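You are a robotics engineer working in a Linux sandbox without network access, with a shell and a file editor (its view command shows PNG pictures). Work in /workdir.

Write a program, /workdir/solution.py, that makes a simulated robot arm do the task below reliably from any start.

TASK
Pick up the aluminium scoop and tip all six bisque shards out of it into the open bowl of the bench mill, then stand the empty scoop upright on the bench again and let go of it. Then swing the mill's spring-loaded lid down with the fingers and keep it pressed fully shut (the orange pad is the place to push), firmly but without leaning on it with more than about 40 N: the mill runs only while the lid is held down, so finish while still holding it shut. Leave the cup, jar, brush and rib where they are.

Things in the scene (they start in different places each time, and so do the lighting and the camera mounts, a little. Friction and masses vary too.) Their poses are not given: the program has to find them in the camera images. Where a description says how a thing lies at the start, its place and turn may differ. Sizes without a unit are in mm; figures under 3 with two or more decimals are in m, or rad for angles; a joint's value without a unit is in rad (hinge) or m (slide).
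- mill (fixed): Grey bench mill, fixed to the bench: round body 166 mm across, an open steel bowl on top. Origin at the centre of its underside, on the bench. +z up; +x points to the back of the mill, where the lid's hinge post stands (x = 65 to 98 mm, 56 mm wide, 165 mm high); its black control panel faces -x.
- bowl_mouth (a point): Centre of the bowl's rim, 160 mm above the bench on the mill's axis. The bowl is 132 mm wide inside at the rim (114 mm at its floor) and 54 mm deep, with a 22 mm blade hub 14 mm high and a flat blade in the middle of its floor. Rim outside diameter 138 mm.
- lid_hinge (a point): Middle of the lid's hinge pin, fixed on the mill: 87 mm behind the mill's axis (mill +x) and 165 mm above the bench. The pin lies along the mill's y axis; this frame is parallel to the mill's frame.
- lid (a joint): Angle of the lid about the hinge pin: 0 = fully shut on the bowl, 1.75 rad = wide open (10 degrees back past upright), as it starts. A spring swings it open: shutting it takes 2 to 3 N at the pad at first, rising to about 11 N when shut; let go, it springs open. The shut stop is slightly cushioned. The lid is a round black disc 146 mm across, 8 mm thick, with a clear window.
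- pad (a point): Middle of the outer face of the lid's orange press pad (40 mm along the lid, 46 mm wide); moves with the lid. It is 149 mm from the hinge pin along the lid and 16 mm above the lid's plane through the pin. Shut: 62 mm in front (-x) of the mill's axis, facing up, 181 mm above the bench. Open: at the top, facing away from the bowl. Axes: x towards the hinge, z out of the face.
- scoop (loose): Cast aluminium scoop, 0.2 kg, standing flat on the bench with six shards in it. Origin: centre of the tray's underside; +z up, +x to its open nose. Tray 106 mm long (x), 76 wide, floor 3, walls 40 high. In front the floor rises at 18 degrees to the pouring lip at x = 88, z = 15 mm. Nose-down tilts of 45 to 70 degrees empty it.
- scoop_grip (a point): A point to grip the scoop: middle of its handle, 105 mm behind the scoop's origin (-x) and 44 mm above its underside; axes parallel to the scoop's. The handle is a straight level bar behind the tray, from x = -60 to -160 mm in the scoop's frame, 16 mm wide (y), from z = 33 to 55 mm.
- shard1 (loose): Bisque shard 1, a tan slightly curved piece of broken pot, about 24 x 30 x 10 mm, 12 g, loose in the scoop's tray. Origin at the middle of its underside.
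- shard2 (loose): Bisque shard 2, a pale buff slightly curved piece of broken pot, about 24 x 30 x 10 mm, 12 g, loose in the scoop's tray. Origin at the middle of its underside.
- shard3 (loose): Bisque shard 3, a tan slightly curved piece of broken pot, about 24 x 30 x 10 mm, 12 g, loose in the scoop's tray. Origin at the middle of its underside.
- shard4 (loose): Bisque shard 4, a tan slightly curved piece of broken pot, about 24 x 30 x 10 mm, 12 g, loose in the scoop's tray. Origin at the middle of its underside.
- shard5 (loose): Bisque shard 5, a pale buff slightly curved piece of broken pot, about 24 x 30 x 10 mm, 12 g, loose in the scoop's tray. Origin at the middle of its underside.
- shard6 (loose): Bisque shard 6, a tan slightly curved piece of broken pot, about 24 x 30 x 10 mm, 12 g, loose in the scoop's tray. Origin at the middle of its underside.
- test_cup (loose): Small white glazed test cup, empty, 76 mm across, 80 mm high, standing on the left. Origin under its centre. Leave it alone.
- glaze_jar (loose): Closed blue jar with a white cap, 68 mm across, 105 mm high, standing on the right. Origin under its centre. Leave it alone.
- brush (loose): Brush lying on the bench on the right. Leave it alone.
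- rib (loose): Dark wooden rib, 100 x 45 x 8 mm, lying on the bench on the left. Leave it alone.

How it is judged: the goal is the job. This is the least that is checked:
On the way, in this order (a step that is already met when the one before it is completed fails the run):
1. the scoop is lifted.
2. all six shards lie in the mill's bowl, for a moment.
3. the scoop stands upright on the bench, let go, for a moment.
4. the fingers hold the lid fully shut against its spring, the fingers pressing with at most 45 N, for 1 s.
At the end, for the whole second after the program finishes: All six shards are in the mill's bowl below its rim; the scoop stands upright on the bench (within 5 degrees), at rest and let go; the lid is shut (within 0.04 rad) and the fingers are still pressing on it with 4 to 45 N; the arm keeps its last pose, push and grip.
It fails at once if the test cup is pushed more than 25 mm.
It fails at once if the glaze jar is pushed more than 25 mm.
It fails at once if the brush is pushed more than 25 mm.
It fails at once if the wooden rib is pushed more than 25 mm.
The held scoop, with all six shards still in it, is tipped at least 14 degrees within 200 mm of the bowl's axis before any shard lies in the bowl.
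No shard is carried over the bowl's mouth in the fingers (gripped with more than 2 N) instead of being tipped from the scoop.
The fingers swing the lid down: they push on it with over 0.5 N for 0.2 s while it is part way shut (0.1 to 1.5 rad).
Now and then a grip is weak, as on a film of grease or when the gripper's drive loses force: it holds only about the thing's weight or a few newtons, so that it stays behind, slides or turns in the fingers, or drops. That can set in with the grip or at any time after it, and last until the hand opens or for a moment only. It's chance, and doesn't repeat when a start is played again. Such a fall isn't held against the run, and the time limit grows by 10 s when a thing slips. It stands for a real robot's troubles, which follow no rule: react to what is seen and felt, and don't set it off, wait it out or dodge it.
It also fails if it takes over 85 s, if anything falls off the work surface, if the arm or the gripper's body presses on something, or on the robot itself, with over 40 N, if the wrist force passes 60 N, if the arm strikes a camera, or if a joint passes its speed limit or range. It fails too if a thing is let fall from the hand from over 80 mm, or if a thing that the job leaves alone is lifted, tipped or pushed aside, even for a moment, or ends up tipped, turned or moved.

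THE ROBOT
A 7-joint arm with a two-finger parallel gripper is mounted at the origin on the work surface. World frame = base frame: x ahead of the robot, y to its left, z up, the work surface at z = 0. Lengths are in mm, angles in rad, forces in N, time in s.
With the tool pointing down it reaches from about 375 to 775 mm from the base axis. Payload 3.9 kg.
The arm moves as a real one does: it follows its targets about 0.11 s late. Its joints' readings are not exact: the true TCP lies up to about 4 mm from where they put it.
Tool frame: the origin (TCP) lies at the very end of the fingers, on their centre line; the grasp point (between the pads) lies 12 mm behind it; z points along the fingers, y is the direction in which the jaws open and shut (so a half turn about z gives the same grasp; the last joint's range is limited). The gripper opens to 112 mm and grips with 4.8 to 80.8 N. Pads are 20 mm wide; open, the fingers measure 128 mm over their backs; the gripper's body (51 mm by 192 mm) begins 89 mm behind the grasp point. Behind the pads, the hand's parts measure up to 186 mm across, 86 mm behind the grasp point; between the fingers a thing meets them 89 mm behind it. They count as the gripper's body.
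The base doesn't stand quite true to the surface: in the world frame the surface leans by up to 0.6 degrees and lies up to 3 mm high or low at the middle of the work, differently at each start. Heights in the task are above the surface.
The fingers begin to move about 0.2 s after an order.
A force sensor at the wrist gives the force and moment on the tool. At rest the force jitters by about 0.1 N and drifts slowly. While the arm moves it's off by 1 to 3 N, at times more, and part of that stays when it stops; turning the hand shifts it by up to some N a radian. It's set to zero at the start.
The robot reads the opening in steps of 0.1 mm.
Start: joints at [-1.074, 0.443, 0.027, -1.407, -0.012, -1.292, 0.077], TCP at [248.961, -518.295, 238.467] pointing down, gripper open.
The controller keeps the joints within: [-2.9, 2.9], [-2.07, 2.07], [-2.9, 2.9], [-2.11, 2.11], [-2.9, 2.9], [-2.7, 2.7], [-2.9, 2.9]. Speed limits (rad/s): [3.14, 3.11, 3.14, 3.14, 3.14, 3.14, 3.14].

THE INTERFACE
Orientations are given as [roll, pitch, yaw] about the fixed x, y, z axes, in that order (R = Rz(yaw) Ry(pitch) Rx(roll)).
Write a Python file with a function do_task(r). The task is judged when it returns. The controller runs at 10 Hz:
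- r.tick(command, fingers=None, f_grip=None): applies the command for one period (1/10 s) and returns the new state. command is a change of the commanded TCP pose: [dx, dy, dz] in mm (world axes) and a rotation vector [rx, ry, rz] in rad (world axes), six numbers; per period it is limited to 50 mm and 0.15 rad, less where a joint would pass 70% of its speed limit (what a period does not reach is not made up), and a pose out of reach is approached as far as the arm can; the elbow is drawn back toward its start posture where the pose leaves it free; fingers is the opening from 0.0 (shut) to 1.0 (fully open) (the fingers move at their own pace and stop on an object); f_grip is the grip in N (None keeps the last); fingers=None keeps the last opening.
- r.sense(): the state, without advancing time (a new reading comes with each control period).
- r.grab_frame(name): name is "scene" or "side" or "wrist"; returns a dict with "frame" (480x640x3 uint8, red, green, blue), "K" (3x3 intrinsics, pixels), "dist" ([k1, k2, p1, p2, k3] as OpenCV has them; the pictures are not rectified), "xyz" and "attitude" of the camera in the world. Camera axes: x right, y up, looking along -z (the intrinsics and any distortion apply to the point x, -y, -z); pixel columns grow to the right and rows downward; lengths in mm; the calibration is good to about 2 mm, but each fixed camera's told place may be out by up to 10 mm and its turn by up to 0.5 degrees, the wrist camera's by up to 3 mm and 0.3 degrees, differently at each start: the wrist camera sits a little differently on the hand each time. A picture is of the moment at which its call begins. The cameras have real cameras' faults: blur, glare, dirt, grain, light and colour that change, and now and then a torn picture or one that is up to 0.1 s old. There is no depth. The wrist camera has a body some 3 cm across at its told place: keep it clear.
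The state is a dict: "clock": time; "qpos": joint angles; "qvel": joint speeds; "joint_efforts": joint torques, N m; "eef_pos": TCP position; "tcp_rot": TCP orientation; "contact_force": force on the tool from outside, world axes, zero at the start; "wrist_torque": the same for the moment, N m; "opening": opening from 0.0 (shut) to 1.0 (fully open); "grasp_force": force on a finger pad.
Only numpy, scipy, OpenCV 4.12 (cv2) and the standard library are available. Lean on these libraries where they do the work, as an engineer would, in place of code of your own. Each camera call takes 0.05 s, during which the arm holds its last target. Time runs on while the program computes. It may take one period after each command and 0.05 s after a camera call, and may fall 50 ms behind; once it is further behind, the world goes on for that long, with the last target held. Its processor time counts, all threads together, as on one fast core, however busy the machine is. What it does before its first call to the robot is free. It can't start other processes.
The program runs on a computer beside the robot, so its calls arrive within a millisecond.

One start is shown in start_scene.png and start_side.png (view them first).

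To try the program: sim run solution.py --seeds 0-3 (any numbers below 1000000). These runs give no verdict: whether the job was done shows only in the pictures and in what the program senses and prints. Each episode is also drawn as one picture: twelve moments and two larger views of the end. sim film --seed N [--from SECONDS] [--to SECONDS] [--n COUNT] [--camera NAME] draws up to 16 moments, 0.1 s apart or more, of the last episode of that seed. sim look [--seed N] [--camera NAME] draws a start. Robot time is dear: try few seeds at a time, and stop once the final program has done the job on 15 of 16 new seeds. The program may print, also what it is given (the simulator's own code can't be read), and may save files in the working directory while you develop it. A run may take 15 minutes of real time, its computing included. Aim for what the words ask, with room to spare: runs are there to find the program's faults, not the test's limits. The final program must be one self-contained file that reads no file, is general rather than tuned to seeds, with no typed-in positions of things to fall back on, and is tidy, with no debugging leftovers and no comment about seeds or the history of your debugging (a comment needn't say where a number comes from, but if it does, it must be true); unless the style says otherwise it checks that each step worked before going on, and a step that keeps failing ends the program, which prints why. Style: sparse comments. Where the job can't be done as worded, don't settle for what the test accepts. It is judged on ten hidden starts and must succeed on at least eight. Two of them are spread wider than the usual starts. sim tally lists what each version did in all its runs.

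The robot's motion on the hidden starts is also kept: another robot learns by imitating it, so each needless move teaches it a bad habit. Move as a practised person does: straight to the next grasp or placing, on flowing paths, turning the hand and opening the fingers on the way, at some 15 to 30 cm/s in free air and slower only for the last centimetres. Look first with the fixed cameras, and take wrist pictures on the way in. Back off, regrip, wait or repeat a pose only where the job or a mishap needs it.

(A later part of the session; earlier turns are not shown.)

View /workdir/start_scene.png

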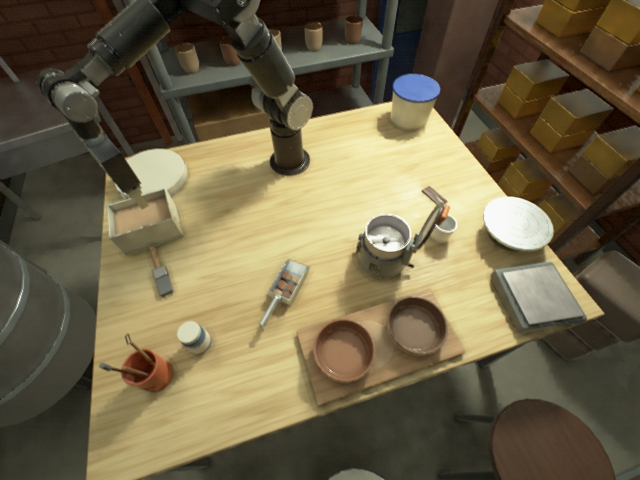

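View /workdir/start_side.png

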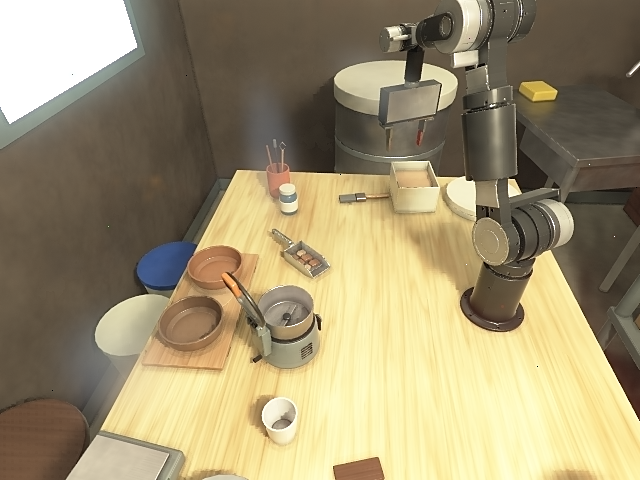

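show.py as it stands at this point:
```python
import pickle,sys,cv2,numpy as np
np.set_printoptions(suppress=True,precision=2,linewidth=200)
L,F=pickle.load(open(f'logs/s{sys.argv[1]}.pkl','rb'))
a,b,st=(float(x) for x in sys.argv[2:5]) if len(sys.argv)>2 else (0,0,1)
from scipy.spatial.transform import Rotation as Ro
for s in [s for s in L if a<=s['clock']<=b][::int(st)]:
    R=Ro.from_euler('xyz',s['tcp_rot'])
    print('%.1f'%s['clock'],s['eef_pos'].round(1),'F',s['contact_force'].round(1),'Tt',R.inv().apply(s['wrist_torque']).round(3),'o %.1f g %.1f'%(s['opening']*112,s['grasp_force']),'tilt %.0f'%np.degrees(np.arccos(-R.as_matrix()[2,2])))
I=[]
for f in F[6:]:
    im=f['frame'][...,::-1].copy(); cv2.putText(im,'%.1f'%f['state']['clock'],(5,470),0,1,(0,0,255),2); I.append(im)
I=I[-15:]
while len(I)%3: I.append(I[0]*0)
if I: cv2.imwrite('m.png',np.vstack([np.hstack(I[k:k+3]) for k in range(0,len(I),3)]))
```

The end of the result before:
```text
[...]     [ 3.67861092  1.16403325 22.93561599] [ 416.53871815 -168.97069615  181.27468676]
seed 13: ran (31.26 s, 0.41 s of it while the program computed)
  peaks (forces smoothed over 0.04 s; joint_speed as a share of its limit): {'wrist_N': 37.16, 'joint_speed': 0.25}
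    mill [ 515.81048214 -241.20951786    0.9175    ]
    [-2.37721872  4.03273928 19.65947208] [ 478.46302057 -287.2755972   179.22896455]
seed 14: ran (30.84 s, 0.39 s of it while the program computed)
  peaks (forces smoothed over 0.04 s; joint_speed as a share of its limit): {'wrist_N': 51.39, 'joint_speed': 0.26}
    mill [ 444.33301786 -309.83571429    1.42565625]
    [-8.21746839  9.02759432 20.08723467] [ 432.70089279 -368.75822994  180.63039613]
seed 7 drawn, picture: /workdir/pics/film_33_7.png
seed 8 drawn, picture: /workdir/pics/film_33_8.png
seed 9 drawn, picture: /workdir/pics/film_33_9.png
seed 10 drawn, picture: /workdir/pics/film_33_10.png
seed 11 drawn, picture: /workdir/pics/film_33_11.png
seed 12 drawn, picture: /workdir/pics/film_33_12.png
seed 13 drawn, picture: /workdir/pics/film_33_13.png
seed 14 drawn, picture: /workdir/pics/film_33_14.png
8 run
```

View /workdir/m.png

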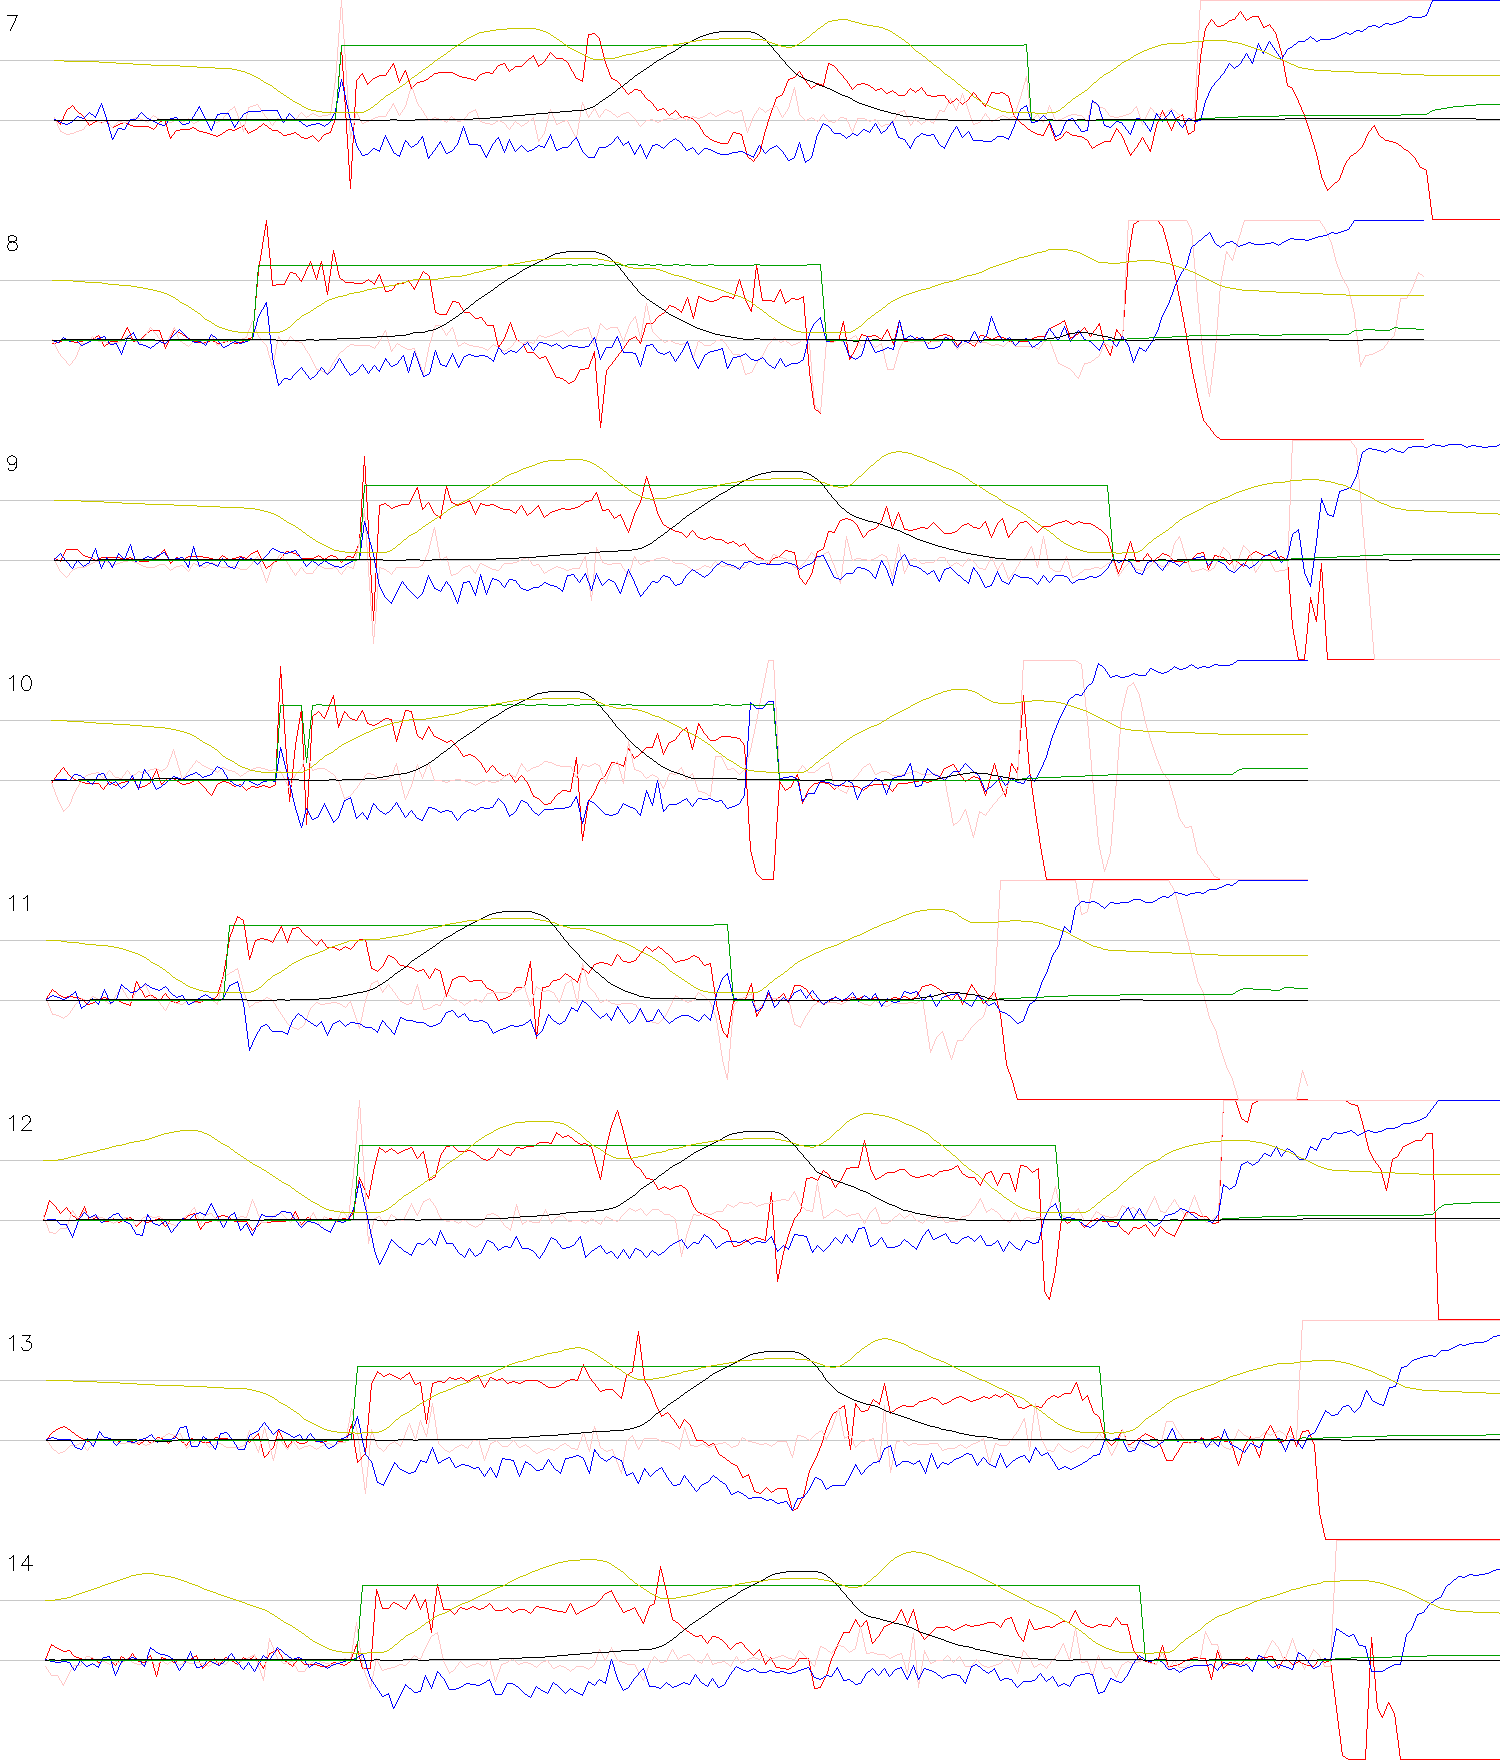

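```bash
cd /workdir; python3 show.py 14 22 32 1; python3 show.py 10 4.5 6 1;  python3 show.py 10 12.3 14 1; for s in 7 9 12 13; do python3 show.py $s 0 40 1 | awk '{print}' > t.txt; python3 - <<E
import pickle,numpy as np
L,F=pickle.load(open('logs/s$s.pkl','rb'));x=max(L,key=lambda x:np.linalg.norm(x['contact_force']));print($s,x['clock'],x['contact_force'],x['eef_pos'],L[-1]['clock'])
E
done; python3 show.py 10 >/dev/null
```

View /workdir/m.png

```text
22.0 [494.   -8.7 261.3] F [-0.2  0.7 -0.5] Tt [ 0.04 -0.02  0.02] o 0.4 g 0.0 tilt 0
22.1 [488.7 -31.7 270. ] F [ 0.8  0.2 -0.6] Tt [-0.    0.01  0.02] o 0.4 g 0.0 tilt 0
22.3 [483.4 -58.4 280.9] F [ 0.   0.7 -0.9] Tt [ 0.07 -0.01  0.01] o 0.4 g 0.0 tilt 0
22.4 [479.8 -75.8 287.9] F [0.8 1.3 0.7] Tt [ 0.01 -0.    0.02] o 0.4 g 0.0 tilt 0
22.5 [475.6 -96.5 295.3] F [-0.  -0.1  0.3] Tt [-0.03 -0.01  0.01] o 0.4 g 0.0 tilt 0
22.6 [ 471.7 -118.   302.3] F [ 1.   0.6 -0.9] Tt [ 0.04 -0.02  0.02] o 0.4 g 0.0 tilt 0
22.7 [ 470.2 -130.2  307.2] F [ 1.3  0.1 -0.6] Tt [ 0.02 -0.    0.01] o 0.4 g 0.0 tilt 0
22.8 [ 468.2 -144.4  312.1] F [ 0.5 -0.9  0.1] Tt [-0.02 -0.02 -0.  ] o 0.4 g 0.0 tilt 0
22.9 [ 466.4 -157.   314.4] F [ 0.8  0.2 -0.1] Tt [-0.02 -0.01 -0.01] o 0.4 g 0.0 tilt 0
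23.0 [ 464.9 -168.2  315.5] F [0.7 3.4 3.2] Tt [ 0.74 -0.17  0.04] o 0.4 g 1.8 tilt 0
23.1 [ 463.4 -179.9  317. ] F [-1.1  4.8  2.7] Tt [ 0.76 -0.32  0.05] o 0.4 g 1.9 tilt 0
23.2 [ 461.4 -193.3  318.3] F [-1.1  4.4  2.3] Tt [ 0.76 -0.44  0.06] o 0.4 g 1.9 tilt 0
23.3 [ 459.  -207.5  319. ] F [-1.8  3.8  2.5] Tt [ 0.88 -0.62  0.06] o 0.4 g 2.0 tilt 0
23.4 [ 456.6 -221.9  318.6] F [-3.6  4.8  1.5] Tt [ 0.95 -0.88  0.07] o 0.4 g 2.2 tilt 0
23.5 [ 454.1 -236.1  317. ] F [-2.1  5.4  1.3] Tt [ 1.07 -0.87  0.06] o 0.4 g 2.3 tilt 0
23.6 [ 451.4 -249.4  314.2] F [ 1.9  5.6 -1.1] Tt [1.22 0.08 0.04] o 0.4 g 2.4 tilt 0
23.7 [ 449.1 -262.7  310.1] F [ 1.2  5.5 -1.1] Tt [ 1.39 -0.15  0.04] o 0.4 g 2.5 tilt 0
23.8 [ 446.8 -275.9  304.5] F [ 0.9  7.7 -1.2] Tt [ 1.64 -0.18  0.04] o 0.4 g 2.7 tilt 0
23.9 [ 444.5 -288.9  297.9] F [ 1.1  7.7 -0.7] Tt [ 1.77 -0.13  0.05] o 0.4 g 2.8 tilt 1
24.0 [ 442.4 -301.7  290.5] F [ 0.8  7.9 -0.5] Tt [ 1.83 -0.17  0.01] o 0.4 g 3.0 tilt 0
24.1 [ 440.7 -314.3  282.8] F [-0.   8.7 -0.4] Tt [ 1.88 -0.36  0.03] o 0.4 g 3.2 tilt 0
24.2 [ 439.7 -325.8  274.3] F [-0.7  8.6  2.5] Tt [ 1.86 -0.66  0.04] o 0.4 g 3.4 tilt 0
24.3 [ 438.2 -335.2  263.6] F [-2.2  8.6  3. ] Tt [ 1.96 -0.74  0.05] o 0.4 g 3.5 tilt 0
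24.4 [ 436.7 -343.5  251.8] F [-1.8  9.3  4.6] Tt [ 2.04 -0.85  0.06] o 0.4 g 3.7 tilt 0
24.5 [ 435.5 -350.7  239.5] F [-2.2 10.8  4.7] Tt [ 2.13 -0.91  0.05] o 0.4 g 3.9 tilt 0
24.6 [ 434.6 -356.5  227.5] F [-2.1  9.2  5.5] Tt [ 2.09 -0.9   0.04] o 0.4 g 4.1 tilt 0
24.7 [ 433.9 -361.   216.7] F [-1.8 10.5  6. ] Tt [ 2.13 -0.86  0.03] o 0.4 g 4.2 tilt 0
24.8 [ 433.5 -363.8  207.7] F [-1.8 10.   6.2] Tt [ 2.15 -0.93  0.03] o 0.4 g 4.3 tilt 0
24.9 [ 433.2 -365.4  201.1] F [-2.  10.   7.3] Tt [ 2.04 -1.05  0.03] o 0.4 g 4.4 tilt 0
25.0 [ 433.1 -366.3  196.9] F [-3.   9.1  7.9] Tt [ 1.8  -1.21  0.04] o 0.4 g 4.4 tilt 0
25.1 [ 433.  -366.7  194.7] F [-4.4  7.4  8.4] Tt [ 1.5  -1.38  0.04] o 0.4 g 4.5 tilt 0
25.2 [ 433.  -366.9  193.6] F [-4.4  8.1  8.2] Tt [ 1.58 -1.36  0.04] o 0.4 g 4.5 tilt 0
25.3 [ 433.  -367.   192.7] F [-4.3  7.6  8.6] Tt [ 1.49 -1.38  0.05] o 0.4 g 4.6 tilt 0
25.4 [ 433.  -367.2  191.8] F [-4.4  7.3  8.5] Tt [ 1.43 -1.4   0.05] o 0.4 g 4.6 tilt 0
25.5 [ 432.9 -367.4  191. ] F [-4.7  7.3  8.6] Tt [ 1.38 -1.4   0.05] o 0.4 g 4.6 tilt 0
25.6 [ 432.9 -367.5  190.1] F [-5.   7.2  8.7] Tt [ 1.34 -1.41  0.04] o 0.4 g 4.6 tilt 0
25.7 [ 432.9 -367.6  189.3] F [-4.9  6.8  8.9] Tt [ 1.3  -1.43  0.05] o 0.4 g 4.7 tilt 0
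25.8 [ 432.8 -367.8  188.3] F [-5.2  6.8  9.1] Tt [ 1.25 -1.45  0.03] o 0.4 g 4.7 tilt 0
25.9 [ 432.8 -368.   187. ] F [-4.7  6.4  9. ] Tt [ 1.14 -1.41  0.04] o 0.4 g 4.7 tilt 0
26.0 [ 432.8 -368.1  186. ] F [-4.9  6.   9.1] Tt [ 1.11 -1.42  0.04] o 0.4 g 4.8 tilt 0
26.1 [ 432.7 -368.2  185. ] F [-4.8  5.9  9.4] Tt [ 1.04 -1.42  0.03] o 0.4 g 4.8 tilt 0
26.2 [ 432.7 -368.4  184.1] F [-4.6  5.9  9.5] Tt [ 1.01 -1.39  0.03] o 0.4 g 4.8 tilt 0
26.3 [ 432.7 -368.4  183.1] F [-4.6  5.4  9.7] Tt [ 0.97 -1.42  0.03] o 0.4 g 4.9 tilt 0
26.4 [ 432.7 -368.5  182.1] F [-4.9  5.3  9.5] Tt [ 0.93 -1.41  0.04] o 0.4 g 4.9 tilt 0
26.5 [ 432.7 -368.7  181.1] F [-5.   5.1  9.8] Tt [ 0.91 -1.42  0.04] o 0.4 g 4.9 tilt 0
26.6 [ 432.7 -368.7  180.6] F [-5.6  7.1 19.8] Tt [ 1.34 -1.69  0.02] o 0.4 g 9.8 tilt 0
26.7 [ 432.7 -368.7  180.5] F [-7.   8.7 27.1] Tt [ 1.71 -1.99  0.04] o 0.4 g 13.5 tilt 0
26.8 [ 432.7 -368.8  180.5] F [-8.9 11.  32.6] Tt [ 2.17 -2.52  0.03] o 0.4 g 16.4 tilt 0
26.9 [ 432.7 -368.8  180.4] F [-11.3  13.5  37.5] Tt [ 2.64 -3.11  0.01] o 0.4 g 18.8 tilt 0
27.0 [ 432.7 -368.8  180.4] F [-12.8  15.1  41.3] Tt [ 2.98 -3.5   0.01] o 0.4 g 20.7 tilt 0
27.1 [ 432.7 -368.8  180.4] F [-12.1  14.9  43.8] Tt [ 2.94 -3.35  0.01] o 0.4 g 21.9 tilt 0
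27.2 [ 432.7 -368.8  180.4] F [-11.4  14.6  45.8] Tt [ 2.9  -3.21  0.02] o 0.4 g 23.0 tilt 0
27.3 [ 432.7 -368.8  180.4] F [-10.7  14.4  47.8] Tt [ 2.85 -3.05  0.03] o 0.4 g 24.0 tilt 0
27.4 [ 432.7 -368.8  180.4] F [-10.4  13.2  41.4] Tt [ 2.6  -2.95  0.03] o 0.4 g 20.7 tilt 0
27.5 [ 432.7 -368.8  180.4] F [-9.8 12.6 39.6] Tt [ 2.49 -2.81  0.03] o 0.4 g 19.8 tilt 0
27.6 [ 432.7 -368.7  180.5] F [-9.4 11.8 36.4] Tt [ 2.32 -2.66  0.01] o 0.4 g 18.2 tilt 0
27.7 [ 432.7 -368.8  180.5] F [-8.9 11.  33.6] Tt [ 2.18 -2.51  0.03] o 0.4 g 16.8 tilt 0
27.8 [ 432.7 -368.8  180.5] F [-8.6 10.6 31. ] Tt [ 2.04 -2.4   0.02] o 0.4 g 15.5 tilt 0
27.9 [ 432.7 -368.8  180.5] F [-8.4 10.  29. ] Tt [ 1.94 -2.33  0.01] o 0.4 g 14.5 tilt 0
28.0 [ 432.7 -368.7  180.5] F [-8.1  9.7 27.1] Tt [ 1.88 -2.28  0.03] o 0.4 g 13.6 tilt 0
28.1 [ 432.7 -368.8  180.6] F [-8.   9.4 25.7] Tt [ 1.81 -2.25  0.03] o 0.4 g 12.9 tilt 0
28.2 [ 432.7 -368.7  180.6] F [-8.   9.3 24.4] Tt [ 1.8  -2.24  0.02] o 0.4 g 12.2 tilt 0
28.3 [ 432.7 -368.8  180.6] F [-8.1  9.3 23.5] Tt [ 1.77 -2.24  0.02] o 0.4 g 11.7 tilt 0
28.4 [ 432.7 -368.8  180.6] F [-8.2  9.2 22.6] Tt [ 1.77 -2.27  0.01] o 0.4 g 11.3 tilt 0
28.5 [ 432.7 -368.8  180.6] F [-8.4  9.3 21.7] Tt [ 1.75 -2.31  0.02] o 0.4 g 10.9 tilt 0
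28.6 [ 432.7 -368.7  180.6] F [-8.5  9.2 21.3] Tt [ 1.78 -2.33  0.01] o 0.4 g 10.6 tilt 0
28.7 [ 432.7 -368.8  180.6] F [-8.7  9.5 20.7] Tt [ 1.8  -2.38  0.02] o 0.4 g 10.4 tilt 0
28.8 [ 432.7 -368.7  180.6] F [-8.9  9.6 20.4] Tt [ 1.81 -2.45  0.02] o 0.4 g 10.2 tilt 0
28.9 [ 432.7 -368.7  180.6] F [-9.2  9.7 19.9] Tt [ 1.83 -2.51  0.02] o 0.4 g 10.0 tilt 0
29.0 [ 432.7 -368.7  180.6] F [-9.4 10.  19.7] Tt [ 1.88 -2.57  0.01] o 0.4 g 9.9 tilt 0
29.1 [ 432.7 -368.8  180.6] F [-8.4  9.1 20.2] Tt [ 1.72 -2.31  0.03] o 0.4 g 10.1 tilt 0
29.2 [ 432.7 -368.8  180.6] F [-8.2  8.9 20.4] Tt [ 1.7  -2.28  0.03] o 0.4 g 10.2 tilt 0
4.5 [ 593.8 -171.1   29.7] F [ 0.5 -2.5 -0.1] Tt [ 0.04 -0.02 -0.07] o 42.7 g 0.0 tilt 0
4.6 [ 593.4 -171.    28.7] F [ 0.3 -2.3 -0. ] Tt [ 0.03 -0.03 -0.07] o 30.8 g 0.0 tilt 0
4.7 [ 592.9 -170.8   28.4] F [ 0.5 -2.2 -0.2] Tt [ 0.03 -0.02 -0.06] o 18.3 g 0.0 tilt 0
4.8 [ 592.7 -170.8   28.3] F [ 2.2 -3.   3.2] Tt [ 0.03  0.38 -0.07] o 15.7 g 75.0 tilt 0
5.0 [ 592.7 -170.8   28.3] F [-0.  -2.7 -0.2] Tt [-0.03 -0.07 -0.09] o 15.7 g 75.0 tilt 0
5.1 [ 593.  -170.5   28.9] F [ 0.4 -2.5 -2.8] Tt [ 0.02  0.11 -0.08] o 15.5 g 75.0 tilt 0
5.2 [ 592.1 -170.1   30.7] F [-0.1 -1.7 -4.8] Tt [ 0.04  0.24 -0.05] o 15.5 g 75.0 tilt 0
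5.3 [ 591. -170.   39.] F [-0.1 -2.6 -2.8] Tt [ 0.09 -0.13 -0.05] o 15.9 g 17.4 tilt 1
5.4 [ 592.5 -170.4   54.8] F [ 1.3 -2.2 -3.9] Tt [ 0.03  0.22 -0.07] o 15.7 g 75.0 tilt 0
5.5 [ 593.5 -170.7   73.4] F [ 0.9 -1.6 -3.7] Tt [ 0.04  0.23 -0.07] o 15.7 g 75.0 tilt 0
5.6 [ 593.6 -170.8   92.2] F [ 0.3 -1.4 -2.3] Tt [ 0.04  0.2  -0.06] o 15.7 g 75.0 tilt 0
5.7 [ 594.2 -170.9  114.2] F [ 0.8 -2.2 -4.3] Tt [ 0.02  0.28 -0.07] o 15.7 g 75.0 tilt 0
5.8 [ 593.4 -169.3  128.4] F [ 0.4 -2.9 -3.8] Tt [-0.    0.18 -0.1 ] o 15.7 g 75.0 tilt 0
5.9 [ 594.4 -165.8  144.9] F [ 0.6 -2.3 -2.1] Tt [-0.06  0.23 -0.09] o 15.7 g 75.0 tilt 0
12.3 [ 597.1 -171.4  119.7] F [ 1.8 -1.7 -2.2] Tt [ 0.08  0.11 -0.07] o 15.7 g 75.0 tilt 1
12.4 [ 597.7 -170.9  101.3] F [ 0.4 -2.1 -2. ] Tt [ 0.08  0.13 -0.06] o 15.7 g 75.0 tilt 1
12.5 [ 597.3 -172.3   83.9] F [-0.2 -2.6 -2.9] Tt [ 0.03  0.13 -0.06] o 15.7 g 75.0 tilt 1
12.6 [ 596.9 -173.6   68.4] F [ 1.4 -2.3 -2.7] Tt [ 0.04  0.12 -0.08] o 15.7 g 75.0 tilt 1
12.7 [ 596.  -173.6   54.2] F [ 0.6 -2.1 -2.3] Tt [ 0.02  0.12 -0.07] o 15.7 g 75.0 tilt 1
12.8 [ 594.9 -172.4   43. ] F [ 2.3 -2.6 -1.5] Tt [ 0.03  0.11 -0.07] o 15.7 g 75.0 tilt 0
12.9 [ 595.9 -172.2   37. ] F [ 5.1 -3.1  7.8] Tt [ 0.1  -0.24 -0.06] o 15.7 g 75.0 tilt 0
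13.0 [ 596.1 -172.2   33.8] F [ 3.7 -2.6  7.1] Tt [ 0.19 -0.32 -0.04] o 15.7 g 75.0 tilt 0
13.1 [ 596.  -172.3   32. ] F [ 3.8 -2.   7.1] Tt [ 0.3  -0.38  0.03] o 15.7 g 75.0 tilt 0
13.2 [ 595.9 -172.6   31.4] F [ 3.9 -1.6  7.9] Tt [ 0.49 -0.46  0.12] o 15.7 g 75.0 tilt 0
13.3 [ 595.7 -172.6   31.3] F [ 3.8 -1.1  7.8] Tt [ 0.66 -0.49  0.21] o 15.7 g 75.0 tilt 0
13.4 [ 594.6 -172.8   30.3] F [ 0.4 -2.3  0.2] Tt [ 0.03 -0.01 -0.07] o 23.3 g 0.0 tilt 0
13.5 [ 594.  -172.2   29.4] F [ 0.7 -2.2  0.2] Tt [ 0.02 -0.04 -0.08] o 35.2 g 0.0 tilt 0
13.6 [ 593.8 -171.7   29.1] F [ 0.6 -2.2  0.4] Tt [ 0.03 -0.02 -0.07] o 47.0 g 0.0 tilt 0
13.7 [ 593.7 -171.3   29.1] F [ 1.  -2.2  0. ] Tt [ 0.03  0.02 -0.07] o 49.9 g 0.0 tilt 0
13.8 [ 590.1 -170.1   30.5] F [ 0.4 -2.5 -2.2] Tt [ 0.05 -0.07 -0.08] o 50.3 g 0.0 tilt 0
13.9 [ 589.9 -170.1   41.5] F [-0.1 -1.6 -1.3] Tt [ 0.03 -0.02 -0.08] o 50.3 g 0.0 tilt 1
7 26.0917 [-4.49001701  7.62111663 32.33892276] [ 507.80666033 -264.0074436   179.11017983] 28.0917
9 27.6917 [-14.716698     4.94720323  29.51495306] [ 570.23473641 -340.92792715  179.13022219] 30.1917
12 25.5 [-3.00676998  5.88920523 35.75066805] [ 416.62609611 -169.05839908  181.21259502] 27.5
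13 27.9583 [-4.01768782  5.70244799 36.52149044] [ 478.47375554 -287.32358846  179.04089802] 29.6583
```

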